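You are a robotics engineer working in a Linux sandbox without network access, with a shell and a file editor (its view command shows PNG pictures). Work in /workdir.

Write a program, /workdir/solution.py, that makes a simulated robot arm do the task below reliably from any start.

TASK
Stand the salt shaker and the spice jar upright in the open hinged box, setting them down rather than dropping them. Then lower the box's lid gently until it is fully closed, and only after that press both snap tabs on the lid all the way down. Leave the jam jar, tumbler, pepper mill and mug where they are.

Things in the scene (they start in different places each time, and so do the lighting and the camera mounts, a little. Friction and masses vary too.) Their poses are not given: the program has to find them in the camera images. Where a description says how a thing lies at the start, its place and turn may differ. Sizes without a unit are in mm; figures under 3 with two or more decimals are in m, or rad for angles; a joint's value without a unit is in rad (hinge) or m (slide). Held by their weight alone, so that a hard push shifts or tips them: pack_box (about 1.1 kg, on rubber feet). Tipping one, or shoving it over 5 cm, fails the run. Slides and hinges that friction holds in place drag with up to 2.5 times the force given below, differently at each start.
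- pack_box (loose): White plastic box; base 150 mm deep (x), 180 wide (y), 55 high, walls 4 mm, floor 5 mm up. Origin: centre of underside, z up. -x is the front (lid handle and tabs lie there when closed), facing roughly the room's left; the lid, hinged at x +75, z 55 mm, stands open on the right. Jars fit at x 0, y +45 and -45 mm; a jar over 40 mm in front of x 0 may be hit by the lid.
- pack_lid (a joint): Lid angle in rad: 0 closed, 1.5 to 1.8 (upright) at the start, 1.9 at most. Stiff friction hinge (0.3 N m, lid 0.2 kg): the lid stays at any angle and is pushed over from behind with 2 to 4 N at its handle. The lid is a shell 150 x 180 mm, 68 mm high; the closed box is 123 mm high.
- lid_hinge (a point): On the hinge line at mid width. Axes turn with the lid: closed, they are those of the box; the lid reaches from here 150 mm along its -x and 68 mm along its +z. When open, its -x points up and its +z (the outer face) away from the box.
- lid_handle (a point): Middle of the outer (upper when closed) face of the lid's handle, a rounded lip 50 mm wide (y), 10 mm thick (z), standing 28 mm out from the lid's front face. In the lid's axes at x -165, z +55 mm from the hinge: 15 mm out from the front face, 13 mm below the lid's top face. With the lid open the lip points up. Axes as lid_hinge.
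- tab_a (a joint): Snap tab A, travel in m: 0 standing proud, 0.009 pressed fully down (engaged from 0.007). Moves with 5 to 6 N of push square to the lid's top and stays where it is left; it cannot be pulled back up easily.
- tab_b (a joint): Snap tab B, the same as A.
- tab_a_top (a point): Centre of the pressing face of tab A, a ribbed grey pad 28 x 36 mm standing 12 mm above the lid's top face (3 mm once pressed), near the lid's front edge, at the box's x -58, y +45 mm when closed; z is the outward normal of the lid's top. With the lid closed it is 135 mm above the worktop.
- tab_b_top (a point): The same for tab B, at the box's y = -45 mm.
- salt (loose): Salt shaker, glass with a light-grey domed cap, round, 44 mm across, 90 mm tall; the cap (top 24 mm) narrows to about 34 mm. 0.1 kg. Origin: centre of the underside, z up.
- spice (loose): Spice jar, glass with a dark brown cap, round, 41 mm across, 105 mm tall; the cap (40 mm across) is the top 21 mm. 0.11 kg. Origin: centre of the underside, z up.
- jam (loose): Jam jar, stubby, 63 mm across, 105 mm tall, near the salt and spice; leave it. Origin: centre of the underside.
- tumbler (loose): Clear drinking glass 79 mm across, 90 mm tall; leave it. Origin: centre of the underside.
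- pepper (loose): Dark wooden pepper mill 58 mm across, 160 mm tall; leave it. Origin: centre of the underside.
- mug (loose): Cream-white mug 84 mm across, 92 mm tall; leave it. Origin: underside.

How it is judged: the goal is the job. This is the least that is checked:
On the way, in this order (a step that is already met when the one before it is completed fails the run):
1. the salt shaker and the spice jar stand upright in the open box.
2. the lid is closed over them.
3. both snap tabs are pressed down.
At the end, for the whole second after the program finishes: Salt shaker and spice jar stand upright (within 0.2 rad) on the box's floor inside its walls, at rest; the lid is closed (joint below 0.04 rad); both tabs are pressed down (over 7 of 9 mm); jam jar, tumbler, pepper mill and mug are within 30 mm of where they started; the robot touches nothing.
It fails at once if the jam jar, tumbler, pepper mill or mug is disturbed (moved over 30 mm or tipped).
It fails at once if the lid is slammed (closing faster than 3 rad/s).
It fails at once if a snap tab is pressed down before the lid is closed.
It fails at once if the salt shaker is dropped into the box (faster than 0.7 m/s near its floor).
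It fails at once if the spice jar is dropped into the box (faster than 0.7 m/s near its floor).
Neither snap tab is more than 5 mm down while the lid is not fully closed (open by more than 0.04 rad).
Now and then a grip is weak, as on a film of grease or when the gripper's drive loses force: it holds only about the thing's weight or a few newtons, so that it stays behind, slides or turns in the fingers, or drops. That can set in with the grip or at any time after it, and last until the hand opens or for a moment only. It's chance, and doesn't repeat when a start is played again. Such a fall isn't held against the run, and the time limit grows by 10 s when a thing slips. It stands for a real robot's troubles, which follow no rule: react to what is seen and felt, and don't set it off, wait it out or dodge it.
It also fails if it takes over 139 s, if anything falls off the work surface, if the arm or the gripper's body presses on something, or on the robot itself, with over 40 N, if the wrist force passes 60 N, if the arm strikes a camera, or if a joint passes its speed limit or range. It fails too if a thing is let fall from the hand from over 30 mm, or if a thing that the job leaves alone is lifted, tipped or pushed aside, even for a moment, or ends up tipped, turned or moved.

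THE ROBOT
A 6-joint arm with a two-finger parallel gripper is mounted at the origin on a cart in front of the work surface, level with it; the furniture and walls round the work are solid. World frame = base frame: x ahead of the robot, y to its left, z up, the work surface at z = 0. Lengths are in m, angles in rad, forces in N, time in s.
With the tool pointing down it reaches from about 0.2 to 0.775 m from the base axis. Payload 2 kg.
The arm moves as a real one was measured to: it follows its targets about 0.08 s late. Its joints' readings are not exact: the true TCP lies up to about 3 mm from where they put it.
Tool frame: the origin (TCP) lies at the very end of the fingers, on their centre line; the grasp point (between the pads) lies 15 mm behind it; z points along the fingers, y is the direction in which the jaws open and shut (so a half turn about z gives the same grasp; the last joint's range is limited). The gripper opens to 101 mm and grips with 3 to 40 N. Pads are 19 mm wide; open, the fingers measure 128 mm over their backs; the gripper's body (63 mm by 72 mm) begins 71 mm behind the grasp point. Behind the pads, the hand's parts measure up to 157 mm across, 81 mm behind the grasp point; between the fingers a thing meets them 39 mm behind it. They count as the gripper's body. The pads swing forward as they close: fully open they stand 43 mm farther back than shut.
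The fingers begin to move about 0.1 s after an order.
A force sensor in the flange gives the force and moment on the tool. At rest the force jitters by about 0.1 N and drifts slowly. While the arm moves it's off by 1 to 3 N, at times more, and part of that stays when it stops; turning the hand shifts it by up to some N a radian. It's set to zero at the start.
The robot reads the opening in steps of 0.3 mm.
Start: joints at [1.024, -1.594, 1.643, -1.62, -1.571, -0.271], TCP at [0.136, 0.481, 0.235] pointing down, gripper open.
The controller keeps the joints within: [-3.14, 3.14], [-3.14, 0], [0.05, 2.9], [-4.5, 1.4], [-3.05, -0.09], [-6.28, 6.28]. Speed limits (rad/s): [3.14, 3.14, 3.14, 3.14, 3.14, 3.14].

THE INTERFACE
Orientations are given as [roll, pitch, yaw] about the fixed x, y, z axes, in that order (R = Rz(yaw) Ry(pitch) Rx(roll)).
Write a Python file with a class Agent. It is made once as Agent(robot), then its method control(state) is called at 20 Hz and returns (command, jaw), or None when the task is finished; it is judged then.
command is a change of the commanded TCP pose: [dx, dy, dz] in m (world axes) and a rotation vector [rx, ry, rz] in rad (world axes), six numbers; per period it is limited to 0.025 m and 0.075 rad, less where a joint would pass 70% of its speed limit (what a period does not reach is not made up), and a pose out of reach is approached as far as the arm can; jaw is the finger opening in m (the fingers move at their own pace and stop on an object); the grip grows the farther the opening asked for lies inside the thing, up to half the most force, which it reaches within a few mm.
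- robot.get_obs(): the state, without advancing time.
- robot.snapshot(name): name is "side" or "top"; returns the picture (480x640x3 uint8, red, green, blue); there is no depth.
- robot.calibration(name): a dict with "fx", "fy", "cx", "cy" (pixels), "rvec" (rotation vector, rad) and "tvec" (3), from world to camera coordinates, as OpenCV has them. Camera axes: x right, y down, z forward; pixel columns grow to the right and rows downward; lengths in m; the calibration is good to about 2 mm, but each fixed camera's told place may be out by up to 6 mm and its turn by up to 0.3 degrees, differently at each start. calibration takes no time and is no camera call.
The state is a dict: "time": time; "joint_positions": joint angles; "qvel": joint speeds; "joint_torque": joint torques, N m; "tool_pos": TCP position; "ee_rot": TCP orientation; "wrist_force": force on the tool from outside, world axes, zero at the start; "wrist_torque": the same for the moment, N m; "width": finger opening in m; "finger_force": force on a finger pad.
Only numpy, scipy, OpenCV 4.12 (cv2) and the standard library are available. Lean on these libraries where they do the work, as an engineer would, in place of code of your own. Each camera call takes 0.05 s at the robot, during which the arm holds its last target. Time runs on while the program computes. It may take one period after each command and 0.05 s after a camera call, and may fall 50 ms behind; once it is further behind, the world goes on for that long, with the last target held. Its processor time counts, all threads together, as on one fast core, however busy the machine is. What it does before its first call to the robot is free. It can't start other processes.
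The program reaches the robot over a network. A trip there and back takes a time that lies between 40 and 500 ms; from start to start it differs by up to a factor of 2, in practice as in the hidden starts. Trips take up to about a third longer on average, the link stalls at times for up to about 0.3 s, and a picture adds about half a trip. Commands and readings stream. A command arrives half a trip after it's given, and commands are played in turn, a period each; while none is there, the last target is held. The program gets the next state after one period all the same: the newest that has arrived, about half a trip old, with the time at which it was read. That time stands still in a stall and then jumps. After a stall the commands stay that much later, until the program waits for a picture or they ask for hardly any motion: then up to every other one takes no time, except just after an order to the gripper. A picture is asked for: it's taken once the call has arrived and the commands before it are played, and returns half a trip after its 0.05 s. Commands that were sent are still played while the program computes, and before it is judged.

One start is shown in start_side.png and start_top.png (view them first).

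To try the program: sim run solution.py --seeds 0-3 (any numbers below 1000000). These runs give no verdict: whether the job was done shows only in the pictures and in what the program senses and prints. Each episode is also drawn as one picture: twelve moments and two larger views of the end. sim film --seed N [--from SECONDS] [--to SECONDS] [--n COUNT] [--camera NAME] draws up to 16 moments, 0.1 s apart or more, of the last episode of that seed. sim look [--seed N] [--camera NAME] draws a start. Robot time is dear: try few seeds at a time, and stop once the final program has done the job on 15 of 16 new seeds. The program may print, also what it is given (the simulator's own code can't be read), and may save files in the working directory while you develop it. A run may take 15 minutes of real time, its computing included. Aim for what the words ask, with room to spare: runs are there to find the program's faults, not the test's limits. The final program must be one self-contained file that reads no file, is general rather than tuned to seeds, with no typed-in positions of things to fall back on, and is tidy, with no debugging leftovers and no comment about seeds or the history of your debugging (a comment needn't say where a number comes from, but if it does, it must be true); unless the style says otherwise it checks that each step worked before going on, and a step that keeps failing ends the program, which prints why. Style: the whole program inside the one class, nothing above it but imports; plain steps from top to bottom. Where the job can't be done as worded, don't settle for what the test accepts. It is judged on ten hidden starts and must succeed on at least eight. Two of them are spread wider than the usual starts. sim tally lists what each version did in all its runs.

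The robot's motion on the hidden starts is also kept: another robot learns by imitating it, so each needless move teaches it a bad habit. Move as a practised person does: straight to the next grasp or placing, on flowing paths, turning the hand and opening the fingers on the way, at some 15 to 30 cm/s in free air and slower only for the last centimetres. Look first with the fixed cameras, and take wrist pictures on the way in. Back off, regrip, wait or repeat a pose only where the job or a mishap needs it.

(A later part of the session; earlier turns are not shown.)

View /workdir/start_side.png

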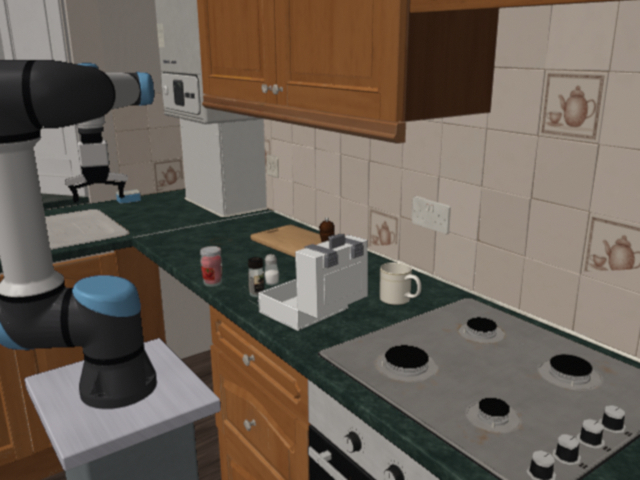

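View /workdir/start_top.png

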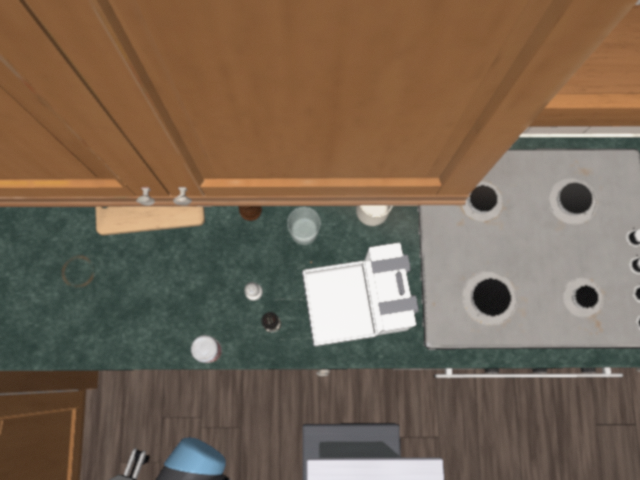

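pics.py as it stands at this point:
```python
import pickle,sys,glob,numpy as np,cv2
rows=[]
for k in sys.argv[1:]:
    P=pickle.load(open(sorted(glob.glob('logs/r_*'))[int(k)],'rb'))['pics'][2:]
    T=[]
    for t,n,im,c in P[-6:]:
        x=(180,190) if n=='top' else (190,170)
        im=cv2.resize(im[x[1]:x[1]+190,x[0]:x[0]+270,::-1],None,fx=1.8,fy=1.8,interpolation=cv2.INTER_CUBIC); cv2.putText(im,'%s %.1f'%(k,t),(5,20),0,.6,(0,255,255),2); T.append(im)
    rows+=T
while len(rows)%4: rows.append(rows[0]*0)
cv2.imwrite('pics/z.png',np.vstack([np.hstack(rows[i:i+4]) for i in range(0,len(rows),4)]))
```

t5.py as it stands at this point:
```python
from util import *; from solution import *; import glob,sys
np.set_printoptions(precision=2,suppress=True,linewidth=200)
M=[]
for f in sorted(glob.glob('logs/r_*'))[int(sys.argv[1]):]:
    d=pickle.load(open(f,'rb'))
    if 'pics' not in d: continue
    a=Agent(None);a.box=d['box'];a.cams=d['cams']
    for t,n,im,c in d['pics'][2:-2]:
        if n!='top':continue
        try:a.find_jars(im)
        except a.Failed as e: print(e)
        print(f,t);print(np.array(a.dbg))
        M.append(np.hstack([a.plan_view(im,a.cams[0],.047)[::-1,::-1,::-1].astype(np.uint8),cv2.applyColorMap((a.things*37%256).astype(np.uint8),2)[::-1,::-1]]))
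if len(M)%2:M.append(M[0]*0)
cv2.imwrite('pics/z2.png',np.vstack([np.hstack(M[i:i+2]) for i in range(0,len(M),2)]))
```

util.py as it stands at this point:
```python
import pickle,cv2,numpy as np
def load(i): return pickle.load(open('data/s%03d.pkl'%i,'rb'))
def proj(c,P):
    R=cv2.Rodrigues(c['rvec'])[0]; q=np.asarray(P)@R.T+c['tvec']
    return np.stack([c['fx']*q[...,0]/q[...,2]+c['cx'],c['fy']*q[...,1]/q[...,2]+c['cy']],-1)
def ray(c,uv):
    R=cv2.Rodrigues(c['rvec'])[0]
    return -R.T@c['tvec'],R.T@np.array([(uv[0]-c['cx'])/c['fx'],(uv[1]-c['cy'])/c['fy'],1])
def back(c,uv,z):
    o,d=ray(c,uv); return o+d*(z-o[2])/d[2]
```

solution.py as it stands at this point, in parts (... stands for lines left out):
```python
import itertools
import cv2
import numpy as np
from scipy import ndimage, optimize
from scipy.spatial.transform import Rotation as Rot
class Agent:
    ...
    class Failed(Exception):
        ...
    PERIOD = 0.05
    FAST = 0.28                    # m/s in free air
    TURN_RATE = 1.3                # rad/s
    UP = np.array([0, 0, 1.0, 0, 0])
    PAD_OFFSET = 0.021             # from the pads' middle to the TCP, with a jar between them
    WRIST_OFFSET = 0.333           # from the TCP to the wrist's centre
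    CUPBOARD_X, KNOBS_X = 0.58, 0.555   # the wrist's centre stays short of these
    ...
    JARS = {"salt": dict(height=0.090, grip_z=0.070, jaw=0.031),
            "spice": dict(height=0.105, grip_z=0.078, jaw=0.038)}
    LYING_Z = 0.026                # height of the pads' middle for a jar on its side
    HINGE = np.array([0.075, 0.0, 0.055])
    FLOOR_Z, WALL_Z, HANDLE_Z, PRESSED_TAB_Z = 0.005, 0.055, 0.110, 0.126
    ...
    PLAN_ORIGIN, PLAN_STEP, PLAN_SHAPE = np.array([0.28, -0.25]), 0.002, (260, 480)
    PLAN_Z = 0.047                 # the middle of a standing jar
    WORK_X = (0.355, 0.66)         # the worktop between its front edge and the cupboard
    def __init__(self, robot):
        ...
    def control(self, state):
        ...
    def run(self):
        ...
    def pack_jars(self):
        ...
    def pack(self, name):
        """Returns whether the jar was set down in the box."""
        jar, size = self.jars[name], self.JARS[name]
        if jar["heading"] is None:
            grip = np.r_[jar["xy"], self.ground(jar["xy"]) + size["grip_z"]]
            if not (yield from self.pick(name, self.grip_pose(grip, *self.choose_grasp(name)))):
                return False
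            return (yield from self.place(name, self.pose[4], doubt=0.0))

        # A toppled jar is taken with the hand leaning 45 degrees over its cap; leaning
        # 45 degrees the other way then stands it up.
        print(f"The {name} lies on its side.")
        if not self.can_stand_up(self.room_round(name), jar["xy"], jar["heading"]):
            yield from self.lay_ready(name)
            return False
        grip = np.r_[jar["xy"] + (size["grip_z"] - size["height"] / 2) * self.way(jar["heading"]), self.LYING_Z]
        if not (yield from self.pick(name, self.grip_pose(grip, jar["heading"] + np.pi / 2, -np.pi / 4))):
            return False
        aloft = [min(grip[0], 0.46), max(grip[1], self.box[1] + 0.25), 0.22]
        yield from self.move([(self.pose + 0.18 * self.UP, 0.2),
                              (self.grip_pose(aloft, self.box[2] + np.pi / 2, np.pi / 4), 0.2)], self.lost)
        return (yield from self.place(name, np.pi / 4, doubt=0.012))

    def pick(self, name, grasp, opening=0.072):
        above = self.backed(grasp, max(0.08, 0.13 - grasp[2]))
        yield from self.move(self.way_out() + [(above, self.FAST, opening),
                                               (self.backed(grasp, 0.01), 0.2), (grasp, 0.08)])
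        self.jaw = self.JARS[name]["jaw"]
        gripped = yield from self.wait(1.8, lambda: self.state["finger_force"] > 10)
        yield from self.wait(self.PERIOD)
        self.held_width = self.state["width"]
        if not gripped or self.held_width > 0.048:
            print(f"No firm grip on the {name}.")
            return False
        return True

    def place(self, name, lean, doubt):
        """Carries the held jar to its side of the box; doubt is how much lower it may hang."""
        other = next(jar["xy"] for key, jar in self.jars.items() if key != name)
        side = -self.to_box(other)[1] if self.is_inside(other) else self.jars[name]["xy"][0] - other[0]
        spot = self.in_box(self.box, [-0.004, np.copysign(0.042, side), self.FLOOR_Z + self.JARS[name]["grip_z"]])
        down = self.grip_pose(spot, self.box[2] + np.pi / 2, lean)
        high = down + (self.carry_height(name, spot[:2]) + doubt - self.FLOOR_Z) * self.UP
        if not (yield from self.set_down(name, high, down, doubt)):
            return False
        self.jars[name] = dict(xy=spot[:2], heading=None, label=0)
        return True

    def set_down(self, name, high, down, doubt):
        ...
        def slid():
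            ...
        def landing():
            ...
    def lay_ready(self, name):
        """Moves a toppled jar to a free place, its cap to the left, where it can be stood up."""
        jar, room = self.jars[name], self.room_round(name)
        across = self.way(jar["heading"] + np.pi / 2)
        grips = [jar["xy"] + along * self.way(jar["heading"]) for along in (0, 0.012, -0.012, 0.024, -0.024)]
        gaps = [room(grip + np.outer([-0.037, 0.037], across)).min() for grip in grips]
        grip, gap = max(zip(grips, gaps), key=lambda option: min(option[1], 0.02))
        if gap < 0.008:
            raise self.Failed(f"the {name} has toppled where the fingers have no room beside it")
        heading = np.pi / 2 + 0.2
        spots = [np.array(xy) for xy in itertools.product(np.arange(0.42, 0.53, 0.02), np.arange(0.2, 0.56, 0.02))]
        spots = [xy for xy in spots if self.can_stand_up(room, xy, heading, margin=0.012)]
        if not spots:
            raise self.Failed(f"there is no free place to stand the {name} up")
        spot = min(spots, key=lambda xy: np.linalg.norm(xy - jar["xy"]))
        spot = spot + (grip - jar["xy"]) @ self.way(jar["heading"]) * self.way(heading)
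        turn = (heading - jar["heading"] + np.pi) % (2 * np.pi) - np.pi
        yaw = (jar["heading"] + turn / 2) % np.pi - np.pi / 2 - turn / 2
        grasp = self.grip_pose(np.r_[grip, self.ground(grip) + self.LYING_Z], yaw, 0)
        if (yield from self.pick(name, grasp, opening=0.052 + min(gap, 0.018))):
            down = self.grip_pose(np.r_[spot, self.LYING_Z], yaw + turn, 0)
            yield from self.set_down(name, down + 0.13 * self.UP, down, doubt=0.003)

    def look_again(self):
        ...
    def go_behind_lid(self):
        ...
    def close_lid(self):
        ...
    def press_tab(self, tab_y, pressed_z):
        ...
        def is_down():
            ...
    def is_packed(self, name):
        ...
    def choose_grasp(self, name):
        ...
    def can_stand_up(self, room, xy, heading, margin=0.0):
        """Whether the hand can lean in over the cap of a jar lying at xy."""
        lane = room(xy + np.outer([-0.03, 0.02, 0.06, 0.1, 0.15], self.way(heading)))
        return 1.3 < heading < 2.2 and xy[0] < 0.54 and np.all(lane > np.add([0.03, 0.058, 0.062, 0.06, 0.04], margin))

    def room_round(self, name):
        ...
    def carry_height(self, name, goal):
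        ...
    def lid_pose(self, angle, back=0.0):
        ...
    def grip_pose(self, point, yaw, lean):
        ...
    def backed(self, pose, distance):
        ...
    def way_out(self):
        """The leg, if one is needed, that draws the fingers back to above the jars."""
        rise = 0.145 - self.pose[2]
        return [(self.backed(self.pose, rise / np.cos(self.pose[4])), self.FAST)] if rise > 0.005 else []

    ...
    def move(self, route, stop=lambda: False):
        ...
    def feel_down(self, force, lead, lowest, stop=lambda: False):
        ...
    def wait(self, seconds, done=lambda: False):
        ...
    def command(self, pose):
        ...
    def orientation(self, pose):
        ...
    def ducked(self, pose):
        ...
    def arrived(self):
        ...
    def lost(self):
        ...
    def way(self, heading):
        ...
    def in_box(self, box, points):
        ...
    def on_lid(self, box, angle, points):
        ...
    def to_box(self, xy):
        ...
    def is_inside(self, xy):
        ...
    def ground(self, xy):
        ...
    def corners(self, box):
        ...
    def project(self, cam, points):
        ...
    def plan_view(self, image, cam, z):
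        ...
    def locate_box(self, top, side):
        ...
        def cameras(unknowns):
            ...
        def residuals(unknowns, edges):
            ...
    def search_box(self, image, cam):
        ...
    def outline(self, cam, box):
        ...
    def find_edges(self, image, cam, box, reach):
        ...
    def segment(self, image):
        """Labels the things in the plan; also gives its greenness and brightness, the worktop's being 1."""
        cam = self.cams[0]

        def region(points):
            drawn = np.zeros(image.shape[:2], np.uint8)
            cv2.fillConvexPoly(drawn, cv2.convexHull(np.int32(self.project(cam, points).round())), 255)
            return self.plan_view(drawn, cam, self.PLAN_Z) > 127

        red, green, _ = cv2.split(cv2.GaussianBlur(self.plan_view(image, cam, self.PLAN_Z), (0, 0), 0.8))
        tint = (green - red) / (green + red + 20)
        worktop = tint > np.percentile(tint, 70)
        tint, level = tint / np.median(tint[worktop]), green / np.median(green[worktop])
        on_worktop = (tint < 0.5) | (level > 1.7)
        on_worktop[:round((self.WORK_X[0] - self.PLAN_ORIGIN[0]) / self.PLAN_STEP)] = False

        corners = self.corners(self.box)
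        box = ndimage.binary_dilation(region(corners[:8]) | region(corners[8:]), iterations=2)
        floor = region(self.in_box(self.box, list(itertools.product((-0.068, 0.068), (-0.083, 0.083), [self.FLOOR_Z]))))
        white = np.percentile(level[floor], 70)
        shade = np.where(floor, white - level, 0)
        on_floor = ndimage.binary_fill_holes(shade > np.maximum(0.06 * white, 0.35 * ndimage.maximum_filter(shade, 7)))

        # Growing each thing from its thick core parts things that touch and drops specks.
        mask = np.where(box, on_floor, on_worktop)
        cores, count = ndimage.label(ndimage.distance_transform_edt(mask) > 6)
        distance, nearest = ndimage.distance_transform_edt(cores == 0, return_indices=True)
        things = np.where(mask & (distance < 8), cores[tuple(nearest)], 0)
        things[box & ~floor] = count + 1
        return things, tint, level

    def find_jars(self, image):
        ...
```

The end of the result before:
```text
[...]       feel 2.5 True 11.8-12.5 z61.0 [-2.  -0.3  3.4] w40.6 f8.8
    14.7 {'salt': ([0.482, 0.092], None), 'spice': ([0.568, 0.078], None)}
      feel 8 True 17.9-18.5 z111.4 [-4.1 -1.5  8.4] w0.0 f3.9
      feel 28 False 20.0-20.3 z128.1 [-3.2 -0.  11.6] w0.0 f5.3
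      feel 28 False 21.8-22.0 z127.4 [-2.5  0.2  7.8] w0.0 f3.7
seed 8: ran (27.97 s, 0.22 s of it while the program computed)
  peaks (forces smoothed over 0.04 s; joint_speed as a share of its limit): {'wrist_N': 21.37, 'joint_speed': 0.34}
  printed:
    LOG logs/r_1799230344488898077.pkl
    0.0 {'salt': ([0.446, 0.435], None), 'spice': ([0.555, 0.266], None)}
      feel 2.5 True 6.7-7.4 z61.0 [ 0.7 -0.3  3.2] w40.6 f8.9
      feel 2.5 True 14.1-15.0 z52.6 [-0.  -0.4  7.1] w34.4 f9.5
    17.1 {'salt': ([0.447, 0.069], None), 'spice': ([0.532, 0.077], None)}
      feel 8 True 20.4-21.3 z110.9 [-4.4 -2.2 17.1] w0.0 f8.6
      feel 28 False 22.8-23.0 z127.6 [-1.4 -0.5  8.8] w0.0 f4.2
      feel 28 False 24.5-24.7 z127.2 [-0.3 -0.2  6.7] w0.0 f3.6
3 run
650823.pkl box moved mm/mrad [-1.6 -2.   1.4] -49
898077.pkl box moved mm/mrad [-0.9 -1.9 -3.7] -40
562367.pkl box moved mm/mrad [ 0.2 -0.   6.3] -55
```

```bash
cd /workdir; cat > inj.sh <<'E'
(cat solution.py wrap.txt; sed "s/TICK/$2/g" inj.txt) > inj.py; sim run inj.py --seeds $1 | tee -a runs_inj.txt | grep -v drawn
E
sh inj.sh 1,2,16,17 16; python3 pics.py -4 -3 -2 -1; python3 t5.py -4
```

View /workdir/pics/z2.png

```text
seed 1: ran (10.87 s, 0.23 s of it while the program computed)
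  peaks (forces smoothed over 0.04 s; joint_speed as a share of its limit): {'wrist_N': 7.47, 'joint_speed': 0.32}
  printed:
    LOG logs/r_1799230391127483205.pkl
    0.0 {'salt': ([0.419, 0.2], None), 'spice': ([0.578, 0.297], None)}
      feel 2.5 False 5.9-5.9 z95.7 [ 0.5  2.  -0.4] w32.4 f0.0
    The salt has slipped from the fingers.
    Giving up: the salt is not to be seen
seed 2: ran (50.58 s, 0.23 s of it while the program computed)
  peaks (forces smoothed over 0.04 s; joint_speed as a share of its limit): {'wrist_N': 3.11, 'joint_speed': 0.32}
  printed:
    LOG logs/r_1799230391088733557.pkl
    0.0 {'salt': ([0.44, 0.448], None), 'spice': ([0.596, 0.348], None)}
      feel 2.5 False 6.1-6.1 z142.4 [0.2 0.9 0.1] w38.3 f0.0
    The spice has slipped from the fingers.
    8.1 {'salt': ([0.441, 0.448], None), 'spice': ([0.533, 0.201], None)}
    8.9 {'salt': ([0.441, 0.448], None), 'spice': ([0.533, 0.201], None)}
    No firm grip on the spice.
    15.3 {'salt': ([0.441, 0.448], None), 'spice': ([0.533, 0.201], None)}
    No firm grip on the spice.
    21.7 {'salt': ([0.441, 0.448], None), 'spice': ([0.535, 0.201], None)}
    No firm grip on the spice.
    28.1 {'salt': ([0.441, 0.448], None), 'spice': ([0.533, 0.201], None)}
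    No firm grip on the spice.
    34.6 {'salt': ([0.441, 0.448], None), 'spice': ([0.533, 0.201], None)}
    No firm grip on the spice.
    41.1 {'salt': ([0.441, 0.448], None), 'spice': ([0.533, 0.201], None)}
    No firm grip on the spice.
    47.5 {'salt': ([0.441, 0.448], None), 'spice': ([0.533, 0.201], None)}
    Giving up: the jars still do not stand in the box after several tries
seed 16: stopped at 33.92 s: the arm or the gripper's body pressed on something with over 40 N (arm forearm on wall_unit_left_c5) (33.92 s, 0.23 s of it while the program computed)
  peaks (forces smoothed over 0.04 s; joint_speed as a share of its limit): {'wrist_N': 14.93, 'joint_speed': 0.52}
  printed:
    LOG logs/r_1799230391181054593.pkl
    0.0 {'salt': ([0.474, 0.284], None), 'spice': ([0.561, 0.342], None)}
      feel 2.5 False 6.8-6.8 z134.0 [ 1.1  0.8 -0.5] w31.2 f0.0
    The salt has slipped from the fingers.
    8.8 {'salt': ([0.383, 0.107], np.float64(-2.2663064406268267)), 'spice': ([0.561, 0.342], None)}
    10.0 {'salt': ([0.383, 0.107], np.float64(-2.2653859234203093)), 'spice': ([0.561, 0.342], None)}
    The salt lies on its side.
      feel 2.5 True 18.2-19.5 z6.5 [-1.3 -1.7  8.8] w40.9 f20.1
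    21.9 {'salt': ([0.518, 0.453], np.float64(1.7296451290576533)), 'spice': ([0.561, 0.342], None)}
    22.9 {'salt': ([0.518, 0.453], np.float64(1.7307552789388392)), 'spice': ([0.561, 0.342], None)}
      feel 2.5 True 29.4-30.6 z60.7 [-3.8  0.3 10.8] w40.6 f8.3
    The salt lies on its side.
seed 17: stopped at 30.16 s: the arm or the gripper's body pressed on something with over 40 N (arm wrist2 on wall_unit_left_c5) (30.16 s, 0.25 s of it while the program computed)
  peaks (forces smoothed over 0.04 s; joint_speed as a share of its limit): {'wrist_N': 14.58, 'joint_speed': 0.33}
  printed:
    LOG logs/r_1799230391101669387.pkl
    0.0 {'spice': ([0.459, 0.233], None), 'salt': ([0.504, 0.35], None)}
      feel 2.5 False 6.6-6.6 z141.6 [-0.2 -0.2  0.2] w40.6 f0.0
    The spice has slipped from the fingers.
    8.6 {'spice': ([0.445, 0.199], np.float64(1.6432166512291697)), 'salt': ([0.504, 0.35], None)}
    9.6 {'spice': ([0.445, 0.199], np.float64(1.6428391593186942)), 'salt': ([0.503, 0.35], None)}
    The spice lies on its side.
      feel 2.5 True 16.0-17.2 z6.0 [-2.1 -0.8  5.8] w40.0 f19.8
    19.3 {'spice': ([0.455, 0.441], np.float64(1.7795101360167367)), 'salt': ([0.504, 0.35], None)}
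    20.4 {'spice': ([0.455, 0.441], np.float64(1.7777914793655234)), 'salt': ([0.504, 0.35], None)}
      feel 2.5 True 26.5-27.1 z53.2 [-1.8  0.3  5.5] w34.6 f9.7
    The spice lies on its side.
4 run
logs/r_1799230391088733557.pkl 8.0667
[[  0.44   0.45 518.    44.94  57.3   -0.05   1.31   1.55   2.11]
 [  0.47   0.29 997.    66.58  74.93   0.01   1.26   1.96   2.51]
 [  0.5    0.16 526.    45.53  51.59   0.     0.52   0.66   2.29]
 [  0.53   0.2  585.    46.85  56.17  -0.16   0.9    1.12   1.61]]
logs/r_1799230391088733557.pkl 8.8833
[[  0.44   0.45 517.    44.94  57.26  -0.05   1.31   1.55   2.11]
 [  0.47   0.29 995.    66.57  72.25   0.01   1.26   1.96   2.51]
 [  0.5    0.16 523.    45.64  51.73   0.     0.52   0.66   2.29]
 [  0.53   0.2  588.    46.86  56.39  -0.16   0.9    1.12   1.6 ]]
logs/r_1799230391088733557.pkl 15.2583
[[  0.44   0.45 518.    44.94  57.2   -0.05   1.31   1.55   2.11]
 [  0.47   0.29 996.    66.65  74.97   0.01   1.26   1.96   2.51]
 [  0.5    0.16 524.    45.66  51.95   0.     0.52   0.66   2.29]
 [  0.53   0.2  586.    46.6   55.88  -0.17   0.89   1.12   1.6 ]]
logs/r_1799230391088733557.pkl 21.7417
[[  0.44   0.45 518.    44.94  57.18  -0.05   1.31   1.55   2.11]
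 [  0.47   0.29 996.    66.7   73.66   0.01   1.26   1.96   2.51]
 [  0.5    0.16 516.    45.33  51.35   0.     0.52   0.65   2.29]
 [  0.54   0.2  546.    52.68  61.24  -0.18   0.89   1.1    1.56]]
logs/r_1799230391088733557.pkl 28.0917
[[  0.44   0.45 515.    44.94  57.13  -0.05   1.32   1.55   2.11]
 [  0.47   0.29 995.    66.61  73.61   0.01   1.26   1.96   2.51]
 [  0.5    0.16 521.    45.66  51.79  -0.     0.52   0.66   2.3 ]
 [  0.53   0.2  586.    46.86  55.87  -0.17   0.89   1.12   1.61]]
logs/r_1799230391088733557.pkl 34.6167
[[  0.44   0.45 516.    44.94  57.11  -0.05   1.32   1.55   2.11]
 [  0.47   0.29 994.    66.56  73.61   0.01   1.27   1.96   2.51]
 [  0.5    0.16 523.    45.64  51.73   0.     0.52   0.66   2.29]
 [  0.53   0.2  588.    47.35  55.73  -0.17   0.89   1.12   1.61]]
logs/r_1799230391088733557.pkl 41.0667
[[  0.44   0.45 517.    44.94  56.86  -0.05   1.31   1.55   2.11]
 [  0.47   0.29 995.    66.53  73.57   0.01   1.26   1.96   2.51]
 [  0.5    0.16 521.    45.64  51.73   0.     0.52   0.65   2.29]
 [  0.53   0.2  588.    46.58  56.29  -0.17   0.9    1.12   1.61]]
logs/r_1799230391088733557.pkl 47.5167
[[  0.44   0.45 518.    44.94  57.19  -0.05   1.31   1.55   2.1 ]
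 [  0.47   0.29 996.    66.8   73.67   0.01   1.27   1.96   2.51]
 [  0.5    0.16 523.    45.7   52.06  -0.     0.52   0.66   2.29]
 [  0.53   0.2  587.    46.59  56.17  -0.17   0.9    1.12   1.61]]
logs/r_1799230391101669387.pkl 8.5667
[[   0.4     0.37  976.     66.48   73.92    0.13    1.22    1.92    2.5 ]
 [   0.44    0.2  1128.     45.85  105.46   -0.01    0.67    1.18    1.86]
 [   0.5     0.35  444.     45.31   48.43   -0.      1.33    1.69    2.08]]
logs/r_1799230391101669387.pkl 9.5667
[[   0.4     0.37  980.     66.48   73.9     0.13    1.21    1.91    2.5 ]
 [   0.44    0.2  1124.     45.72  105.46   -0.01    0.67    1.17    1.86]
 [   0.5     0.35  446.     44.07   49.82   -0.      1.33    1.68    2.08]]
the salt is not to be seen
logs/r_1799230391127483205.pkl 7.85
[[  0.44   0.35 992.    65.55  75.15   0.08   1.29   1.96   2.57]
 [  0.58   0.3  500.    44.9   56.31  -0.07   0.51   0.56   0.87]]
logs/r_1799230391181054593.pkl 8.825
[[   0.38    0.11  847.     48.12   90.65    0.05    1.54    2.12    2.61]
 [   0.42    0.42 1074.     66.48   79.12    0.04    1.11    1.76    2.51]
 [   0.56    0.34  523.     44.39   59.15   -0.11    0.5     0.56    0.82]]
logs/r_1799230391181054593.pkl 10.0083
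[[   0.38    0.11  848.     48.15   90.65    0.05    1.54    2.11    2.61]
 [   0.42    0.42 1076.     66.48   79.53    0.04    1.11    1.75    2.51]
 [   0.56    0.34  524.     44.76   59.15   -0.12    0.5     0.57    0.82]]
```

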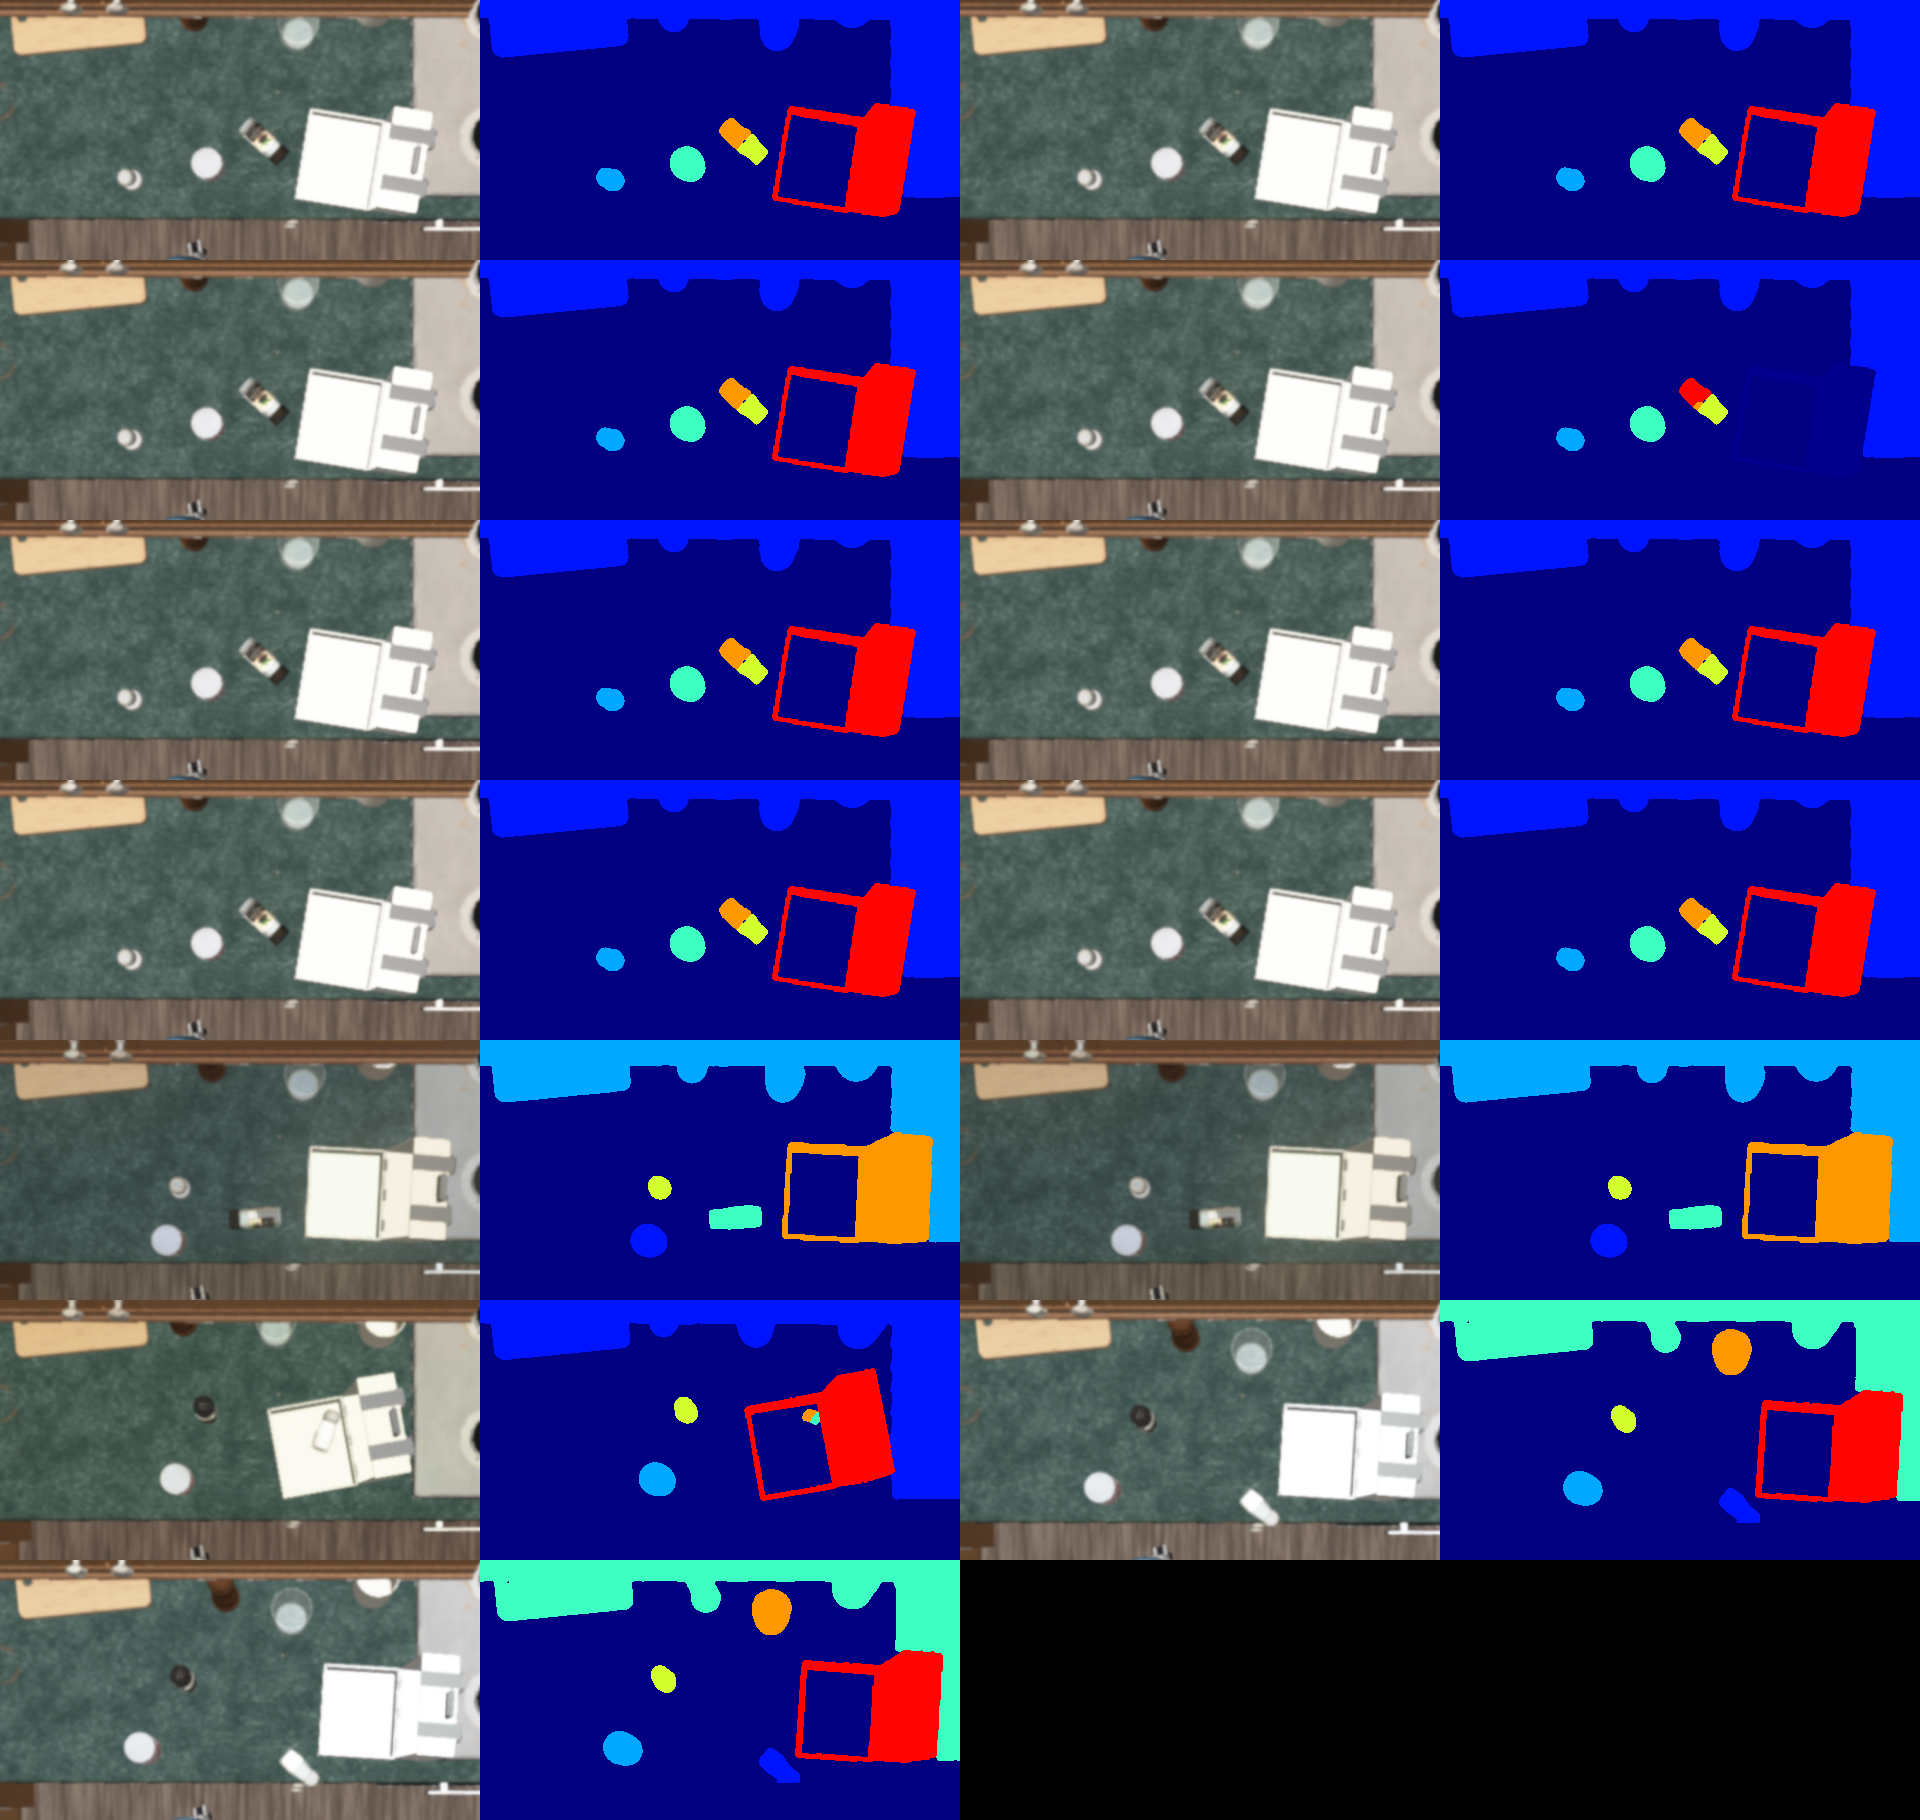

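```bash
cd /workdir; python3 - <<'E'
s=open('solution.py').read()
def rep(a,b):
    global s
    assert a in s,a
    s=s.replace(a,b)
rep('''        on_worktop = (tint < 0.5) | (level > 1.7)
''','''        on_worktop = (tint < 0.5) | (level > 1.7)
        holes, _ = ndimage.label(~ndimage.binary_closing(on_worktop, iterations=2))
        on_worktop = (holes == 0) | (np.bincount(holes.ravel())[holes] < 200)   # the spice's label has green in it
''')
rep('''        on_floor = ndimage.binary_fill_holes(shade > np.maximum(0.06 * white, 0.35 * ndimage.maximum_filter(shade, 7)))
''','''        on_floor = shade > np.maximum(0.035 * white, 0.35 * ndimage.maximum_filter(shade, 5))
        on_floor = ndimage.binary_fill_holes(ndimage.binary_closing(on_floor, iterations=2))
''')
rep('''        aloft = [min(grip[0], 0.46), max(grip[1], self.box[1] + 0.25), 0.22]
        yield from self.move([(self.pose + 0.18 * self.UP, 0.2),
                              (self.grip_pose(aloft, self.box[2] + np.pi / 2, np.pi / 4), 0.2)], self.lost)
        return (yield from self.place(name, np.pi / 4, doubt=0.012))
''','''        aloft, yaw = np.r_[grip[:2], 0.21], max(self.box[2] + np.pi / 2, 0.15)
        turns = [self.pose[3:], (self.pose[3], 0), (yaw, 0), (yaw, np.pi / 4)]
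        yield from self.move([(self.grip_pose(aloft, *turn), 0.2) for turn in turns], self.lost)
        return (yield from self.place(name, yaw, doubt=0.012))
''')
rep("self.place(name, self.pose[4], doubt=0.0)","self.place(name, self.box[2] + np.pi / 2, doubt=0.0)")
rep("def place(self, name, lean, doubt)","def place(self, name, yaw, doubt)")
rep("self.grip_pose(spot, self.box[2] + np.pi / 2, lean)","self.grip_pose(spot, yaw, self.pose[4])")
rep('''        above = self.backed(grasp, max(0.08, 0.13 - grasp[2]))
        yield from self.move(self.way_out() + [(above, self.FAST, opening),
                                               (self.backed(grasp, 0.01), 0.2), (grasp, 0.08)])
''','''        above = self.backed(grasp, max(0.08, (0.13 - grasp[2]) / np.cos(grasp[4])))
        route = self.way_out()
        if self.is_steep(grasp):
            route += [(np.r_[above[:2], 0.17, grasp[3], 0], self.FAST, opening)]
        yield from self.move(route + [(above, self.FAST, opening), (self.backed(grasp, 0.01), 0.2), (grasp, 0.08)])
''')
rep('''        """The leg, if one is needed, that draws the fingers back to above the jars."""
        rise = 0.145 - self.pose[2]
        return [(self.backed(self.pose, rise / np.cos(self.pose[4])), self.FAST)] if rise > 0.005 else []
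''','''        """The legs, if any are needed, that draw the fingers back to above the jars and right the hand."""
        rise = max(0.0, 0.145 - self.pose[2])
        out = self.backed(self.pose, rise / np.cos(self.pose[4]))
        route = [(out, self.FAST)] if rise else []
        return route + [(np.r_[out[:4], 0] + 0.02 * self.UP, self.FAST)] if self.is_steep(out) else route

    def is_steep(self, pose):
        """Whether the hand leans so far that turning it would swing the wrist into the cupboard."""
        return abs(pose[4]) > 0.5
''')
rep("np.arange(0.42, 0.53, 0.02)","np.arange(0.41, 0.51, 0.02)")
rep("1.3 < heading < 2.2 and xy[0] < 0.54","1.5 < heading < 2.2 and xy[0] < 0.51")
open('solution.py','w').write(s)
E
python3 t5.py -4 | grep -v '^logs' | head -60; cat > kin.py <<'E'
# offline: play planned paths on a UR5e stick model, report clearances
from util import *; from solution import *; import glob,sys
np.set_printoptions(precision=2,suppress=True,linewidth=200)
D=[.1625,0,0,.1333,.0997,.0996+.2335];A=[0,-.425,-.3922,0,0,0];AL=[np.pi/2,0,0,np.pi/2,-np.pi/2,0]
def fk(q):
    T=np.diag([-1.,-1,1,1]);F=[T]
    for t,d,a,al in zip(q,D,A,AL):
        c,s,ca,sa=np.cos(t),np.sin(t),np.cos(al),np.sin(al)
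        T=T@np.array([[c,-s*ca,s*sa,a*c],[s,c*ca,-c*sa,a*s],[0,sa,ca,d],[0,0,0,1]]);F.append(T)
    return F
q0=np.array([1.023696,-1.5939,1.6434,-1.6203,-1.5708,-0.271308])
R0=Rot.from_matrix(fk(q0)[-1][:3,:3]).inv()*Rot.from_euler('xyz',[np.pi,0,1.295])
def ik(q,p,R):
    def r(q):
        T=fk(q)[-1];return np.r_[T[:3,3]-p,.3*(Rot.from_matrix(T[:3,:3])*R0*R.inv()).as_rotvec()]
    o=optimize.least_squares(r,q,method='lm');return o.x,np.linalg.norm(o.fun)
def clear(q):
    F=fk(q);P=[f[:3,3] for f in F];Z=[f[:3,2] for f in F]
    segs=[(P[2],P[3],.045),(P[3]-.06*Z[3],P[4]+.05*Z[3],.042),(P[4]-.05*Z[4],P[5],.042),(P[5]-.03*Z[5],P[5]+.1*Z[5],.042)]
    c=9;z=9
    for a,b,r in segs:
        for x in np.linspace(a,b,8):
            c=min(c,np.linalg.norm(np.maximum([.635-x[0],-.125-x[1],.45-x[2]],0))-r);z=min(z,x[2]-r)
    return c,z
def play(a,gen,label):
    q=a.q;cs=[];qs=[q];err=0
    for cmd,j in gen:
        a.state.update(tool_pos=a.pose[:3].copy())
        assert np.linalg.norm(cmd[:3])<.025 and np.linalg.norm(cmd[3:])<.075,cmd
        q,e=ik(q,a.pose[:3],a.ducked(a.pose));err=max(err,e);cs.append(clear(q));qs.append(q)
    a.q=q;qs=np.array(qs);print(label,'cupboard/low',np.min(cs,0),'err %.4f'%err,'q',qs.min(0),qs.max(0),'v',(abs(np.diff(qs,axis=0)).max()*20).round(2))
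if __name__=='__main__':
  print(fk(q0)[-1][:3,3])
  for i,xy,h in ((16,(.49,.45),1.73),(17,(.455,.44),1.78),(15,(.41,.53),1.77),(5,(.41,.3),2.15),(19,(.505,.53),1.52)):
    d=load(i);a=Agent(type('R',(),dict(calibration=lambda s,n:d['c'+n]))());a.locate_box(d['top'],d['side']);a.find_jars(d['top'])
    a.pose=np.r_[.136,.481,.235,-.276,0];a.q=q0;a.jaw=.1;a.state=dict(finger_force=15,width=.04,wrist_force=np.array([0,0,5.]),tool_pos=a.pose[:3])
    a.can_stand_up=lambda *x,**k:True
    play(a,a.pack('spice'),'first')
    a.jars['salt'].update(xy=np.array(xy),heading=h)
    play(a,a.pack('salt'),'stand');play(a,a.go_behind_lid(),'behind')
E
python3 kin.py
```

```text
[[   0.44    0.45  518.     44.94   57.3    -0.05    1.31    1.55    2.11]
 [   0.47    0.29  997.     66.58   74.93    0.01    1.26    1.96    2.51]
 [   0.52    0.18 1119.     46.84  106.84   -0.08    0.56    1.08    1.87]]
[[   0.44    0.45  517.     44.94   57.26   -0.05    1.31    1.55    2.11]
 [   0.47    0.29  995.     66.57   72.25    0.01    1.26    1.96    2.51]
 [   0.52    0.18 1119.     46.85  106.85   -0.08    0.56    1.08    1.87]]
[[   0.44    0.45  518.     44.94   57.2    -0.05    1.31    1.55    2.11]
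 [   0.47    0.29  996.     66.65   74.97    0.01    1.26    1.96    2.51]
 [   0.52    0.18 1118.     46.66  106.85   -0.08    0.57    1.08    1.87]]
[[   0.44    0.45  518.     44.94   57.18   -0.05    1.31    1.55    2.11]
 [   0.47    0.29  996.     66.7    73.66    0.01    1.26    1.96    2.51]
 [   0.52    0.18 1120.     47.03  106.85   -0.08    0.56    1.08    1.87]]
[[   0.44    0.45  515.     44.94   57.13   -0.05    1.32    1.55    2.11]
 [   0.47    0.29  995.     66.61   73.61    0.01    1.26    1.96    2.51]
 [   0.52    0.18 1116.     46.84  106.65   -0.08    0.56    1.08    1.87]]
[[   0.44    0.45  516.     44.94   57.11   -0.05    1.32    1.55    2.11]
 [   0.47    0.29  994.     66.56   73.61    0.01    1.27    1.96    2.51]
 [   0.52    0.18 1120.     47.21  106.66   -0.08    0.56    1.08    1.87]]
[[   0.44    0.45  517.     44.94   56.86   -0.05    1.31    1.55    2.11]
 [   0.47    0.29  995.     66.53   73.57    0.01    1.26    1.96    2.51]
 [   0.52    0.18 1118.     46.66  106.85   -0.08    0.56    1.08    1.87]]
[[   0.44    0.45  518.     44.94   57.19   -0.05    1.31    1.55    2.1 ]
 [   0.47    0.29  996.     66.8    73.67    0.01    1.27    1.96    2.51]
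 [   0.52    0.18 1118.     46.66  107.03   -0.08    0.56    1.08    1.87]]
[[   0.4     0.37  977.     66.87   73.94    0.13    1.22    1.92    2.5 ]
 [   0.44    0.2  1128.     45.85  105.46   -0.01    0.67    1.18    1.86]
 [   0.5     0.35  444.     45.31   48.43   -0.      1.33    1.69    2.08]]
[[   0.4     0.37  981.     66.95   73.92    0.13    1.2     1.91    2.5 ]
 [   0.44    0.2  1124.     45.72  105.46   -0.01    0.67    1.17    1.86]
 [   0.5     0.35  446.     44.07   49.82   -0.      1.33    1.68    2.08]]
the salt is not to be seen
[[  0.44   0.35 992.    65.55  75.15   0.08   1.29   1.96   2.57]
 [  0.58   0.3  500.    44.9   56.31  -0.07   0.51   0.56   0.87]]
[[   0.38    0.11  856.     49.25   90.66    0.05    1.52    2.11    2.61]
 [   0.42    0.42 1074.     66.48   79.12    0.04    1.11    1.76    2.51]
 [   0.56    0.34  523.     44.39   59.15   -0.11    0.5     0.56    0.82]]
[[   0.38    0.11  856.     49.24   90.66    0.05    1.52    2.1     2.61]
 [   0.42    0.42 1076.     66.48   79.53    0.04    1.11    1.75    2.51]
 [   0.56    0.34  524.     44.76   59.15   -0.12    0.5     0.57    0.82]]
[0.14 0.48 0.23]
first cupboard/low [0.04 0.25] err 0.0000 q [-0.25 -1.59  1.44 -2.07 -1.59 -2.22] [ 1.02 -1.13  1.88 -1.62 -1.57 -0.27] v 1.31
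The salt lies on its side.
stand cupboard/low [ 0.05 -0.13] err 0.0243 q [-0.25 -1.48 -2.16 -2.07 -2.36 -4.23] [ 0.92  0.61  1.88  0.22 -1.57 -0.72] v 5.45
behind cupboard/low [ 0.1  -0.13] err 0.0000 q [-0.63 -0.11 -2.16  0.02 -2.36 -2.14] [ 0.3   0.61 -1.53  0.22 -1.57 -1.37] v 1.32
first cupboard/low [0.13 0.25] err 0.0000 q [-0.25 -1.67  1.64 -2.09 -1.57 -1.77] [ 1.02 -1.44  2.11 -1.62 -1.57 -0.27] v 0.98
The salt lies on its side.
stand cupboard/low [0.09 0.13] err 0.0005 q [-0.25 -1.67  0.   -2.22 -2.35 -4.26] [ 0.96 -0.32  2.11 -0.68 -1.57 -0.69] v 3.08
behind cupboard/low [0.07 0.2 ] err 0.0000 q [-0.6  -1.61  1.55 -2.22 -2.35 -2.12] [ 0.3  -1.24  1.93 -1.54 -1.57 -1.37] v 1.31
first cupboard/low [0.02 0.25] err 0.0000 q [-0.15 -1.69  1.64 -2.09 -1.57 -1.74] [ 1.02 -1.31  1.94 -1.62 -1.57 -0.27] v 0.96
The salt lies on its side.
stand cupboard/low [ 0.02 -0.11] err 0.0473 q [-0.15 -1.42 -1.98 -2.05 -2.34 -4.11] [ 1.06  0.56  1.79  0.16 -1.57 -0.6 ] v 5.75
behind cupboard/low [ 0.08 -0.11] err 0.0000 q [-0.48 -0.11 -1.98 -0.01 -2.34 -1.87] [ 0.4   0.56 -1.52  0.11 -1.57 -1.23] v 1.29
first cupboard/low [0.03 0.25] err 0.0000 q [-0.13 -1.72  1.64 -2.1  -1.57 -1.68] [ 1.02 -1.33  2.07 -1.62 -1.57 -0.27] v 1.03
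The salt lies on its side.
stand cupboard/low [0.03 0.13] err 0.0000 q [-0.13 -1.56  1.36 -2.1  -2.34 -4.8 ] [ 1.   -1.12  1.99 -1.23 -1.57 -0.78] v 1.3
behind cupboard/low [0.08 0.2 ] err 0.0000 q [-0.44 -1.6   1.53 -2.09 -2.34 -1.92] [ 0.42 -1.31  1.99 -1.54 -1.57 -1.21] v 1.28
first cupboard/low [0.04 0.25] err 0.0000 q [-0.17 -1.61  1.57 -2.06 -1.57 -1.6 ] [ 1.02 -1.22  1.84 -1.62 -1.57 -0.27] v 0.91
The salt lies on its side.
stand cupboard/low [0.02 0.14] err 0.1063 q [-0.17 -1.48 -0.   -2.12 -2.34 -3.96] [ 0.91 -0.18  2.03 -0.61 -1.57 -0.73] v 7.23
behind cupboard/low [0.09 0.2 ] err 0.0000 q [-0.54 -1.63  1.56 -2.12 -2.34 -1.94] [ 0.41 -1.33  2.03 -1.54 -1.57 -1.23] v 1.29
```

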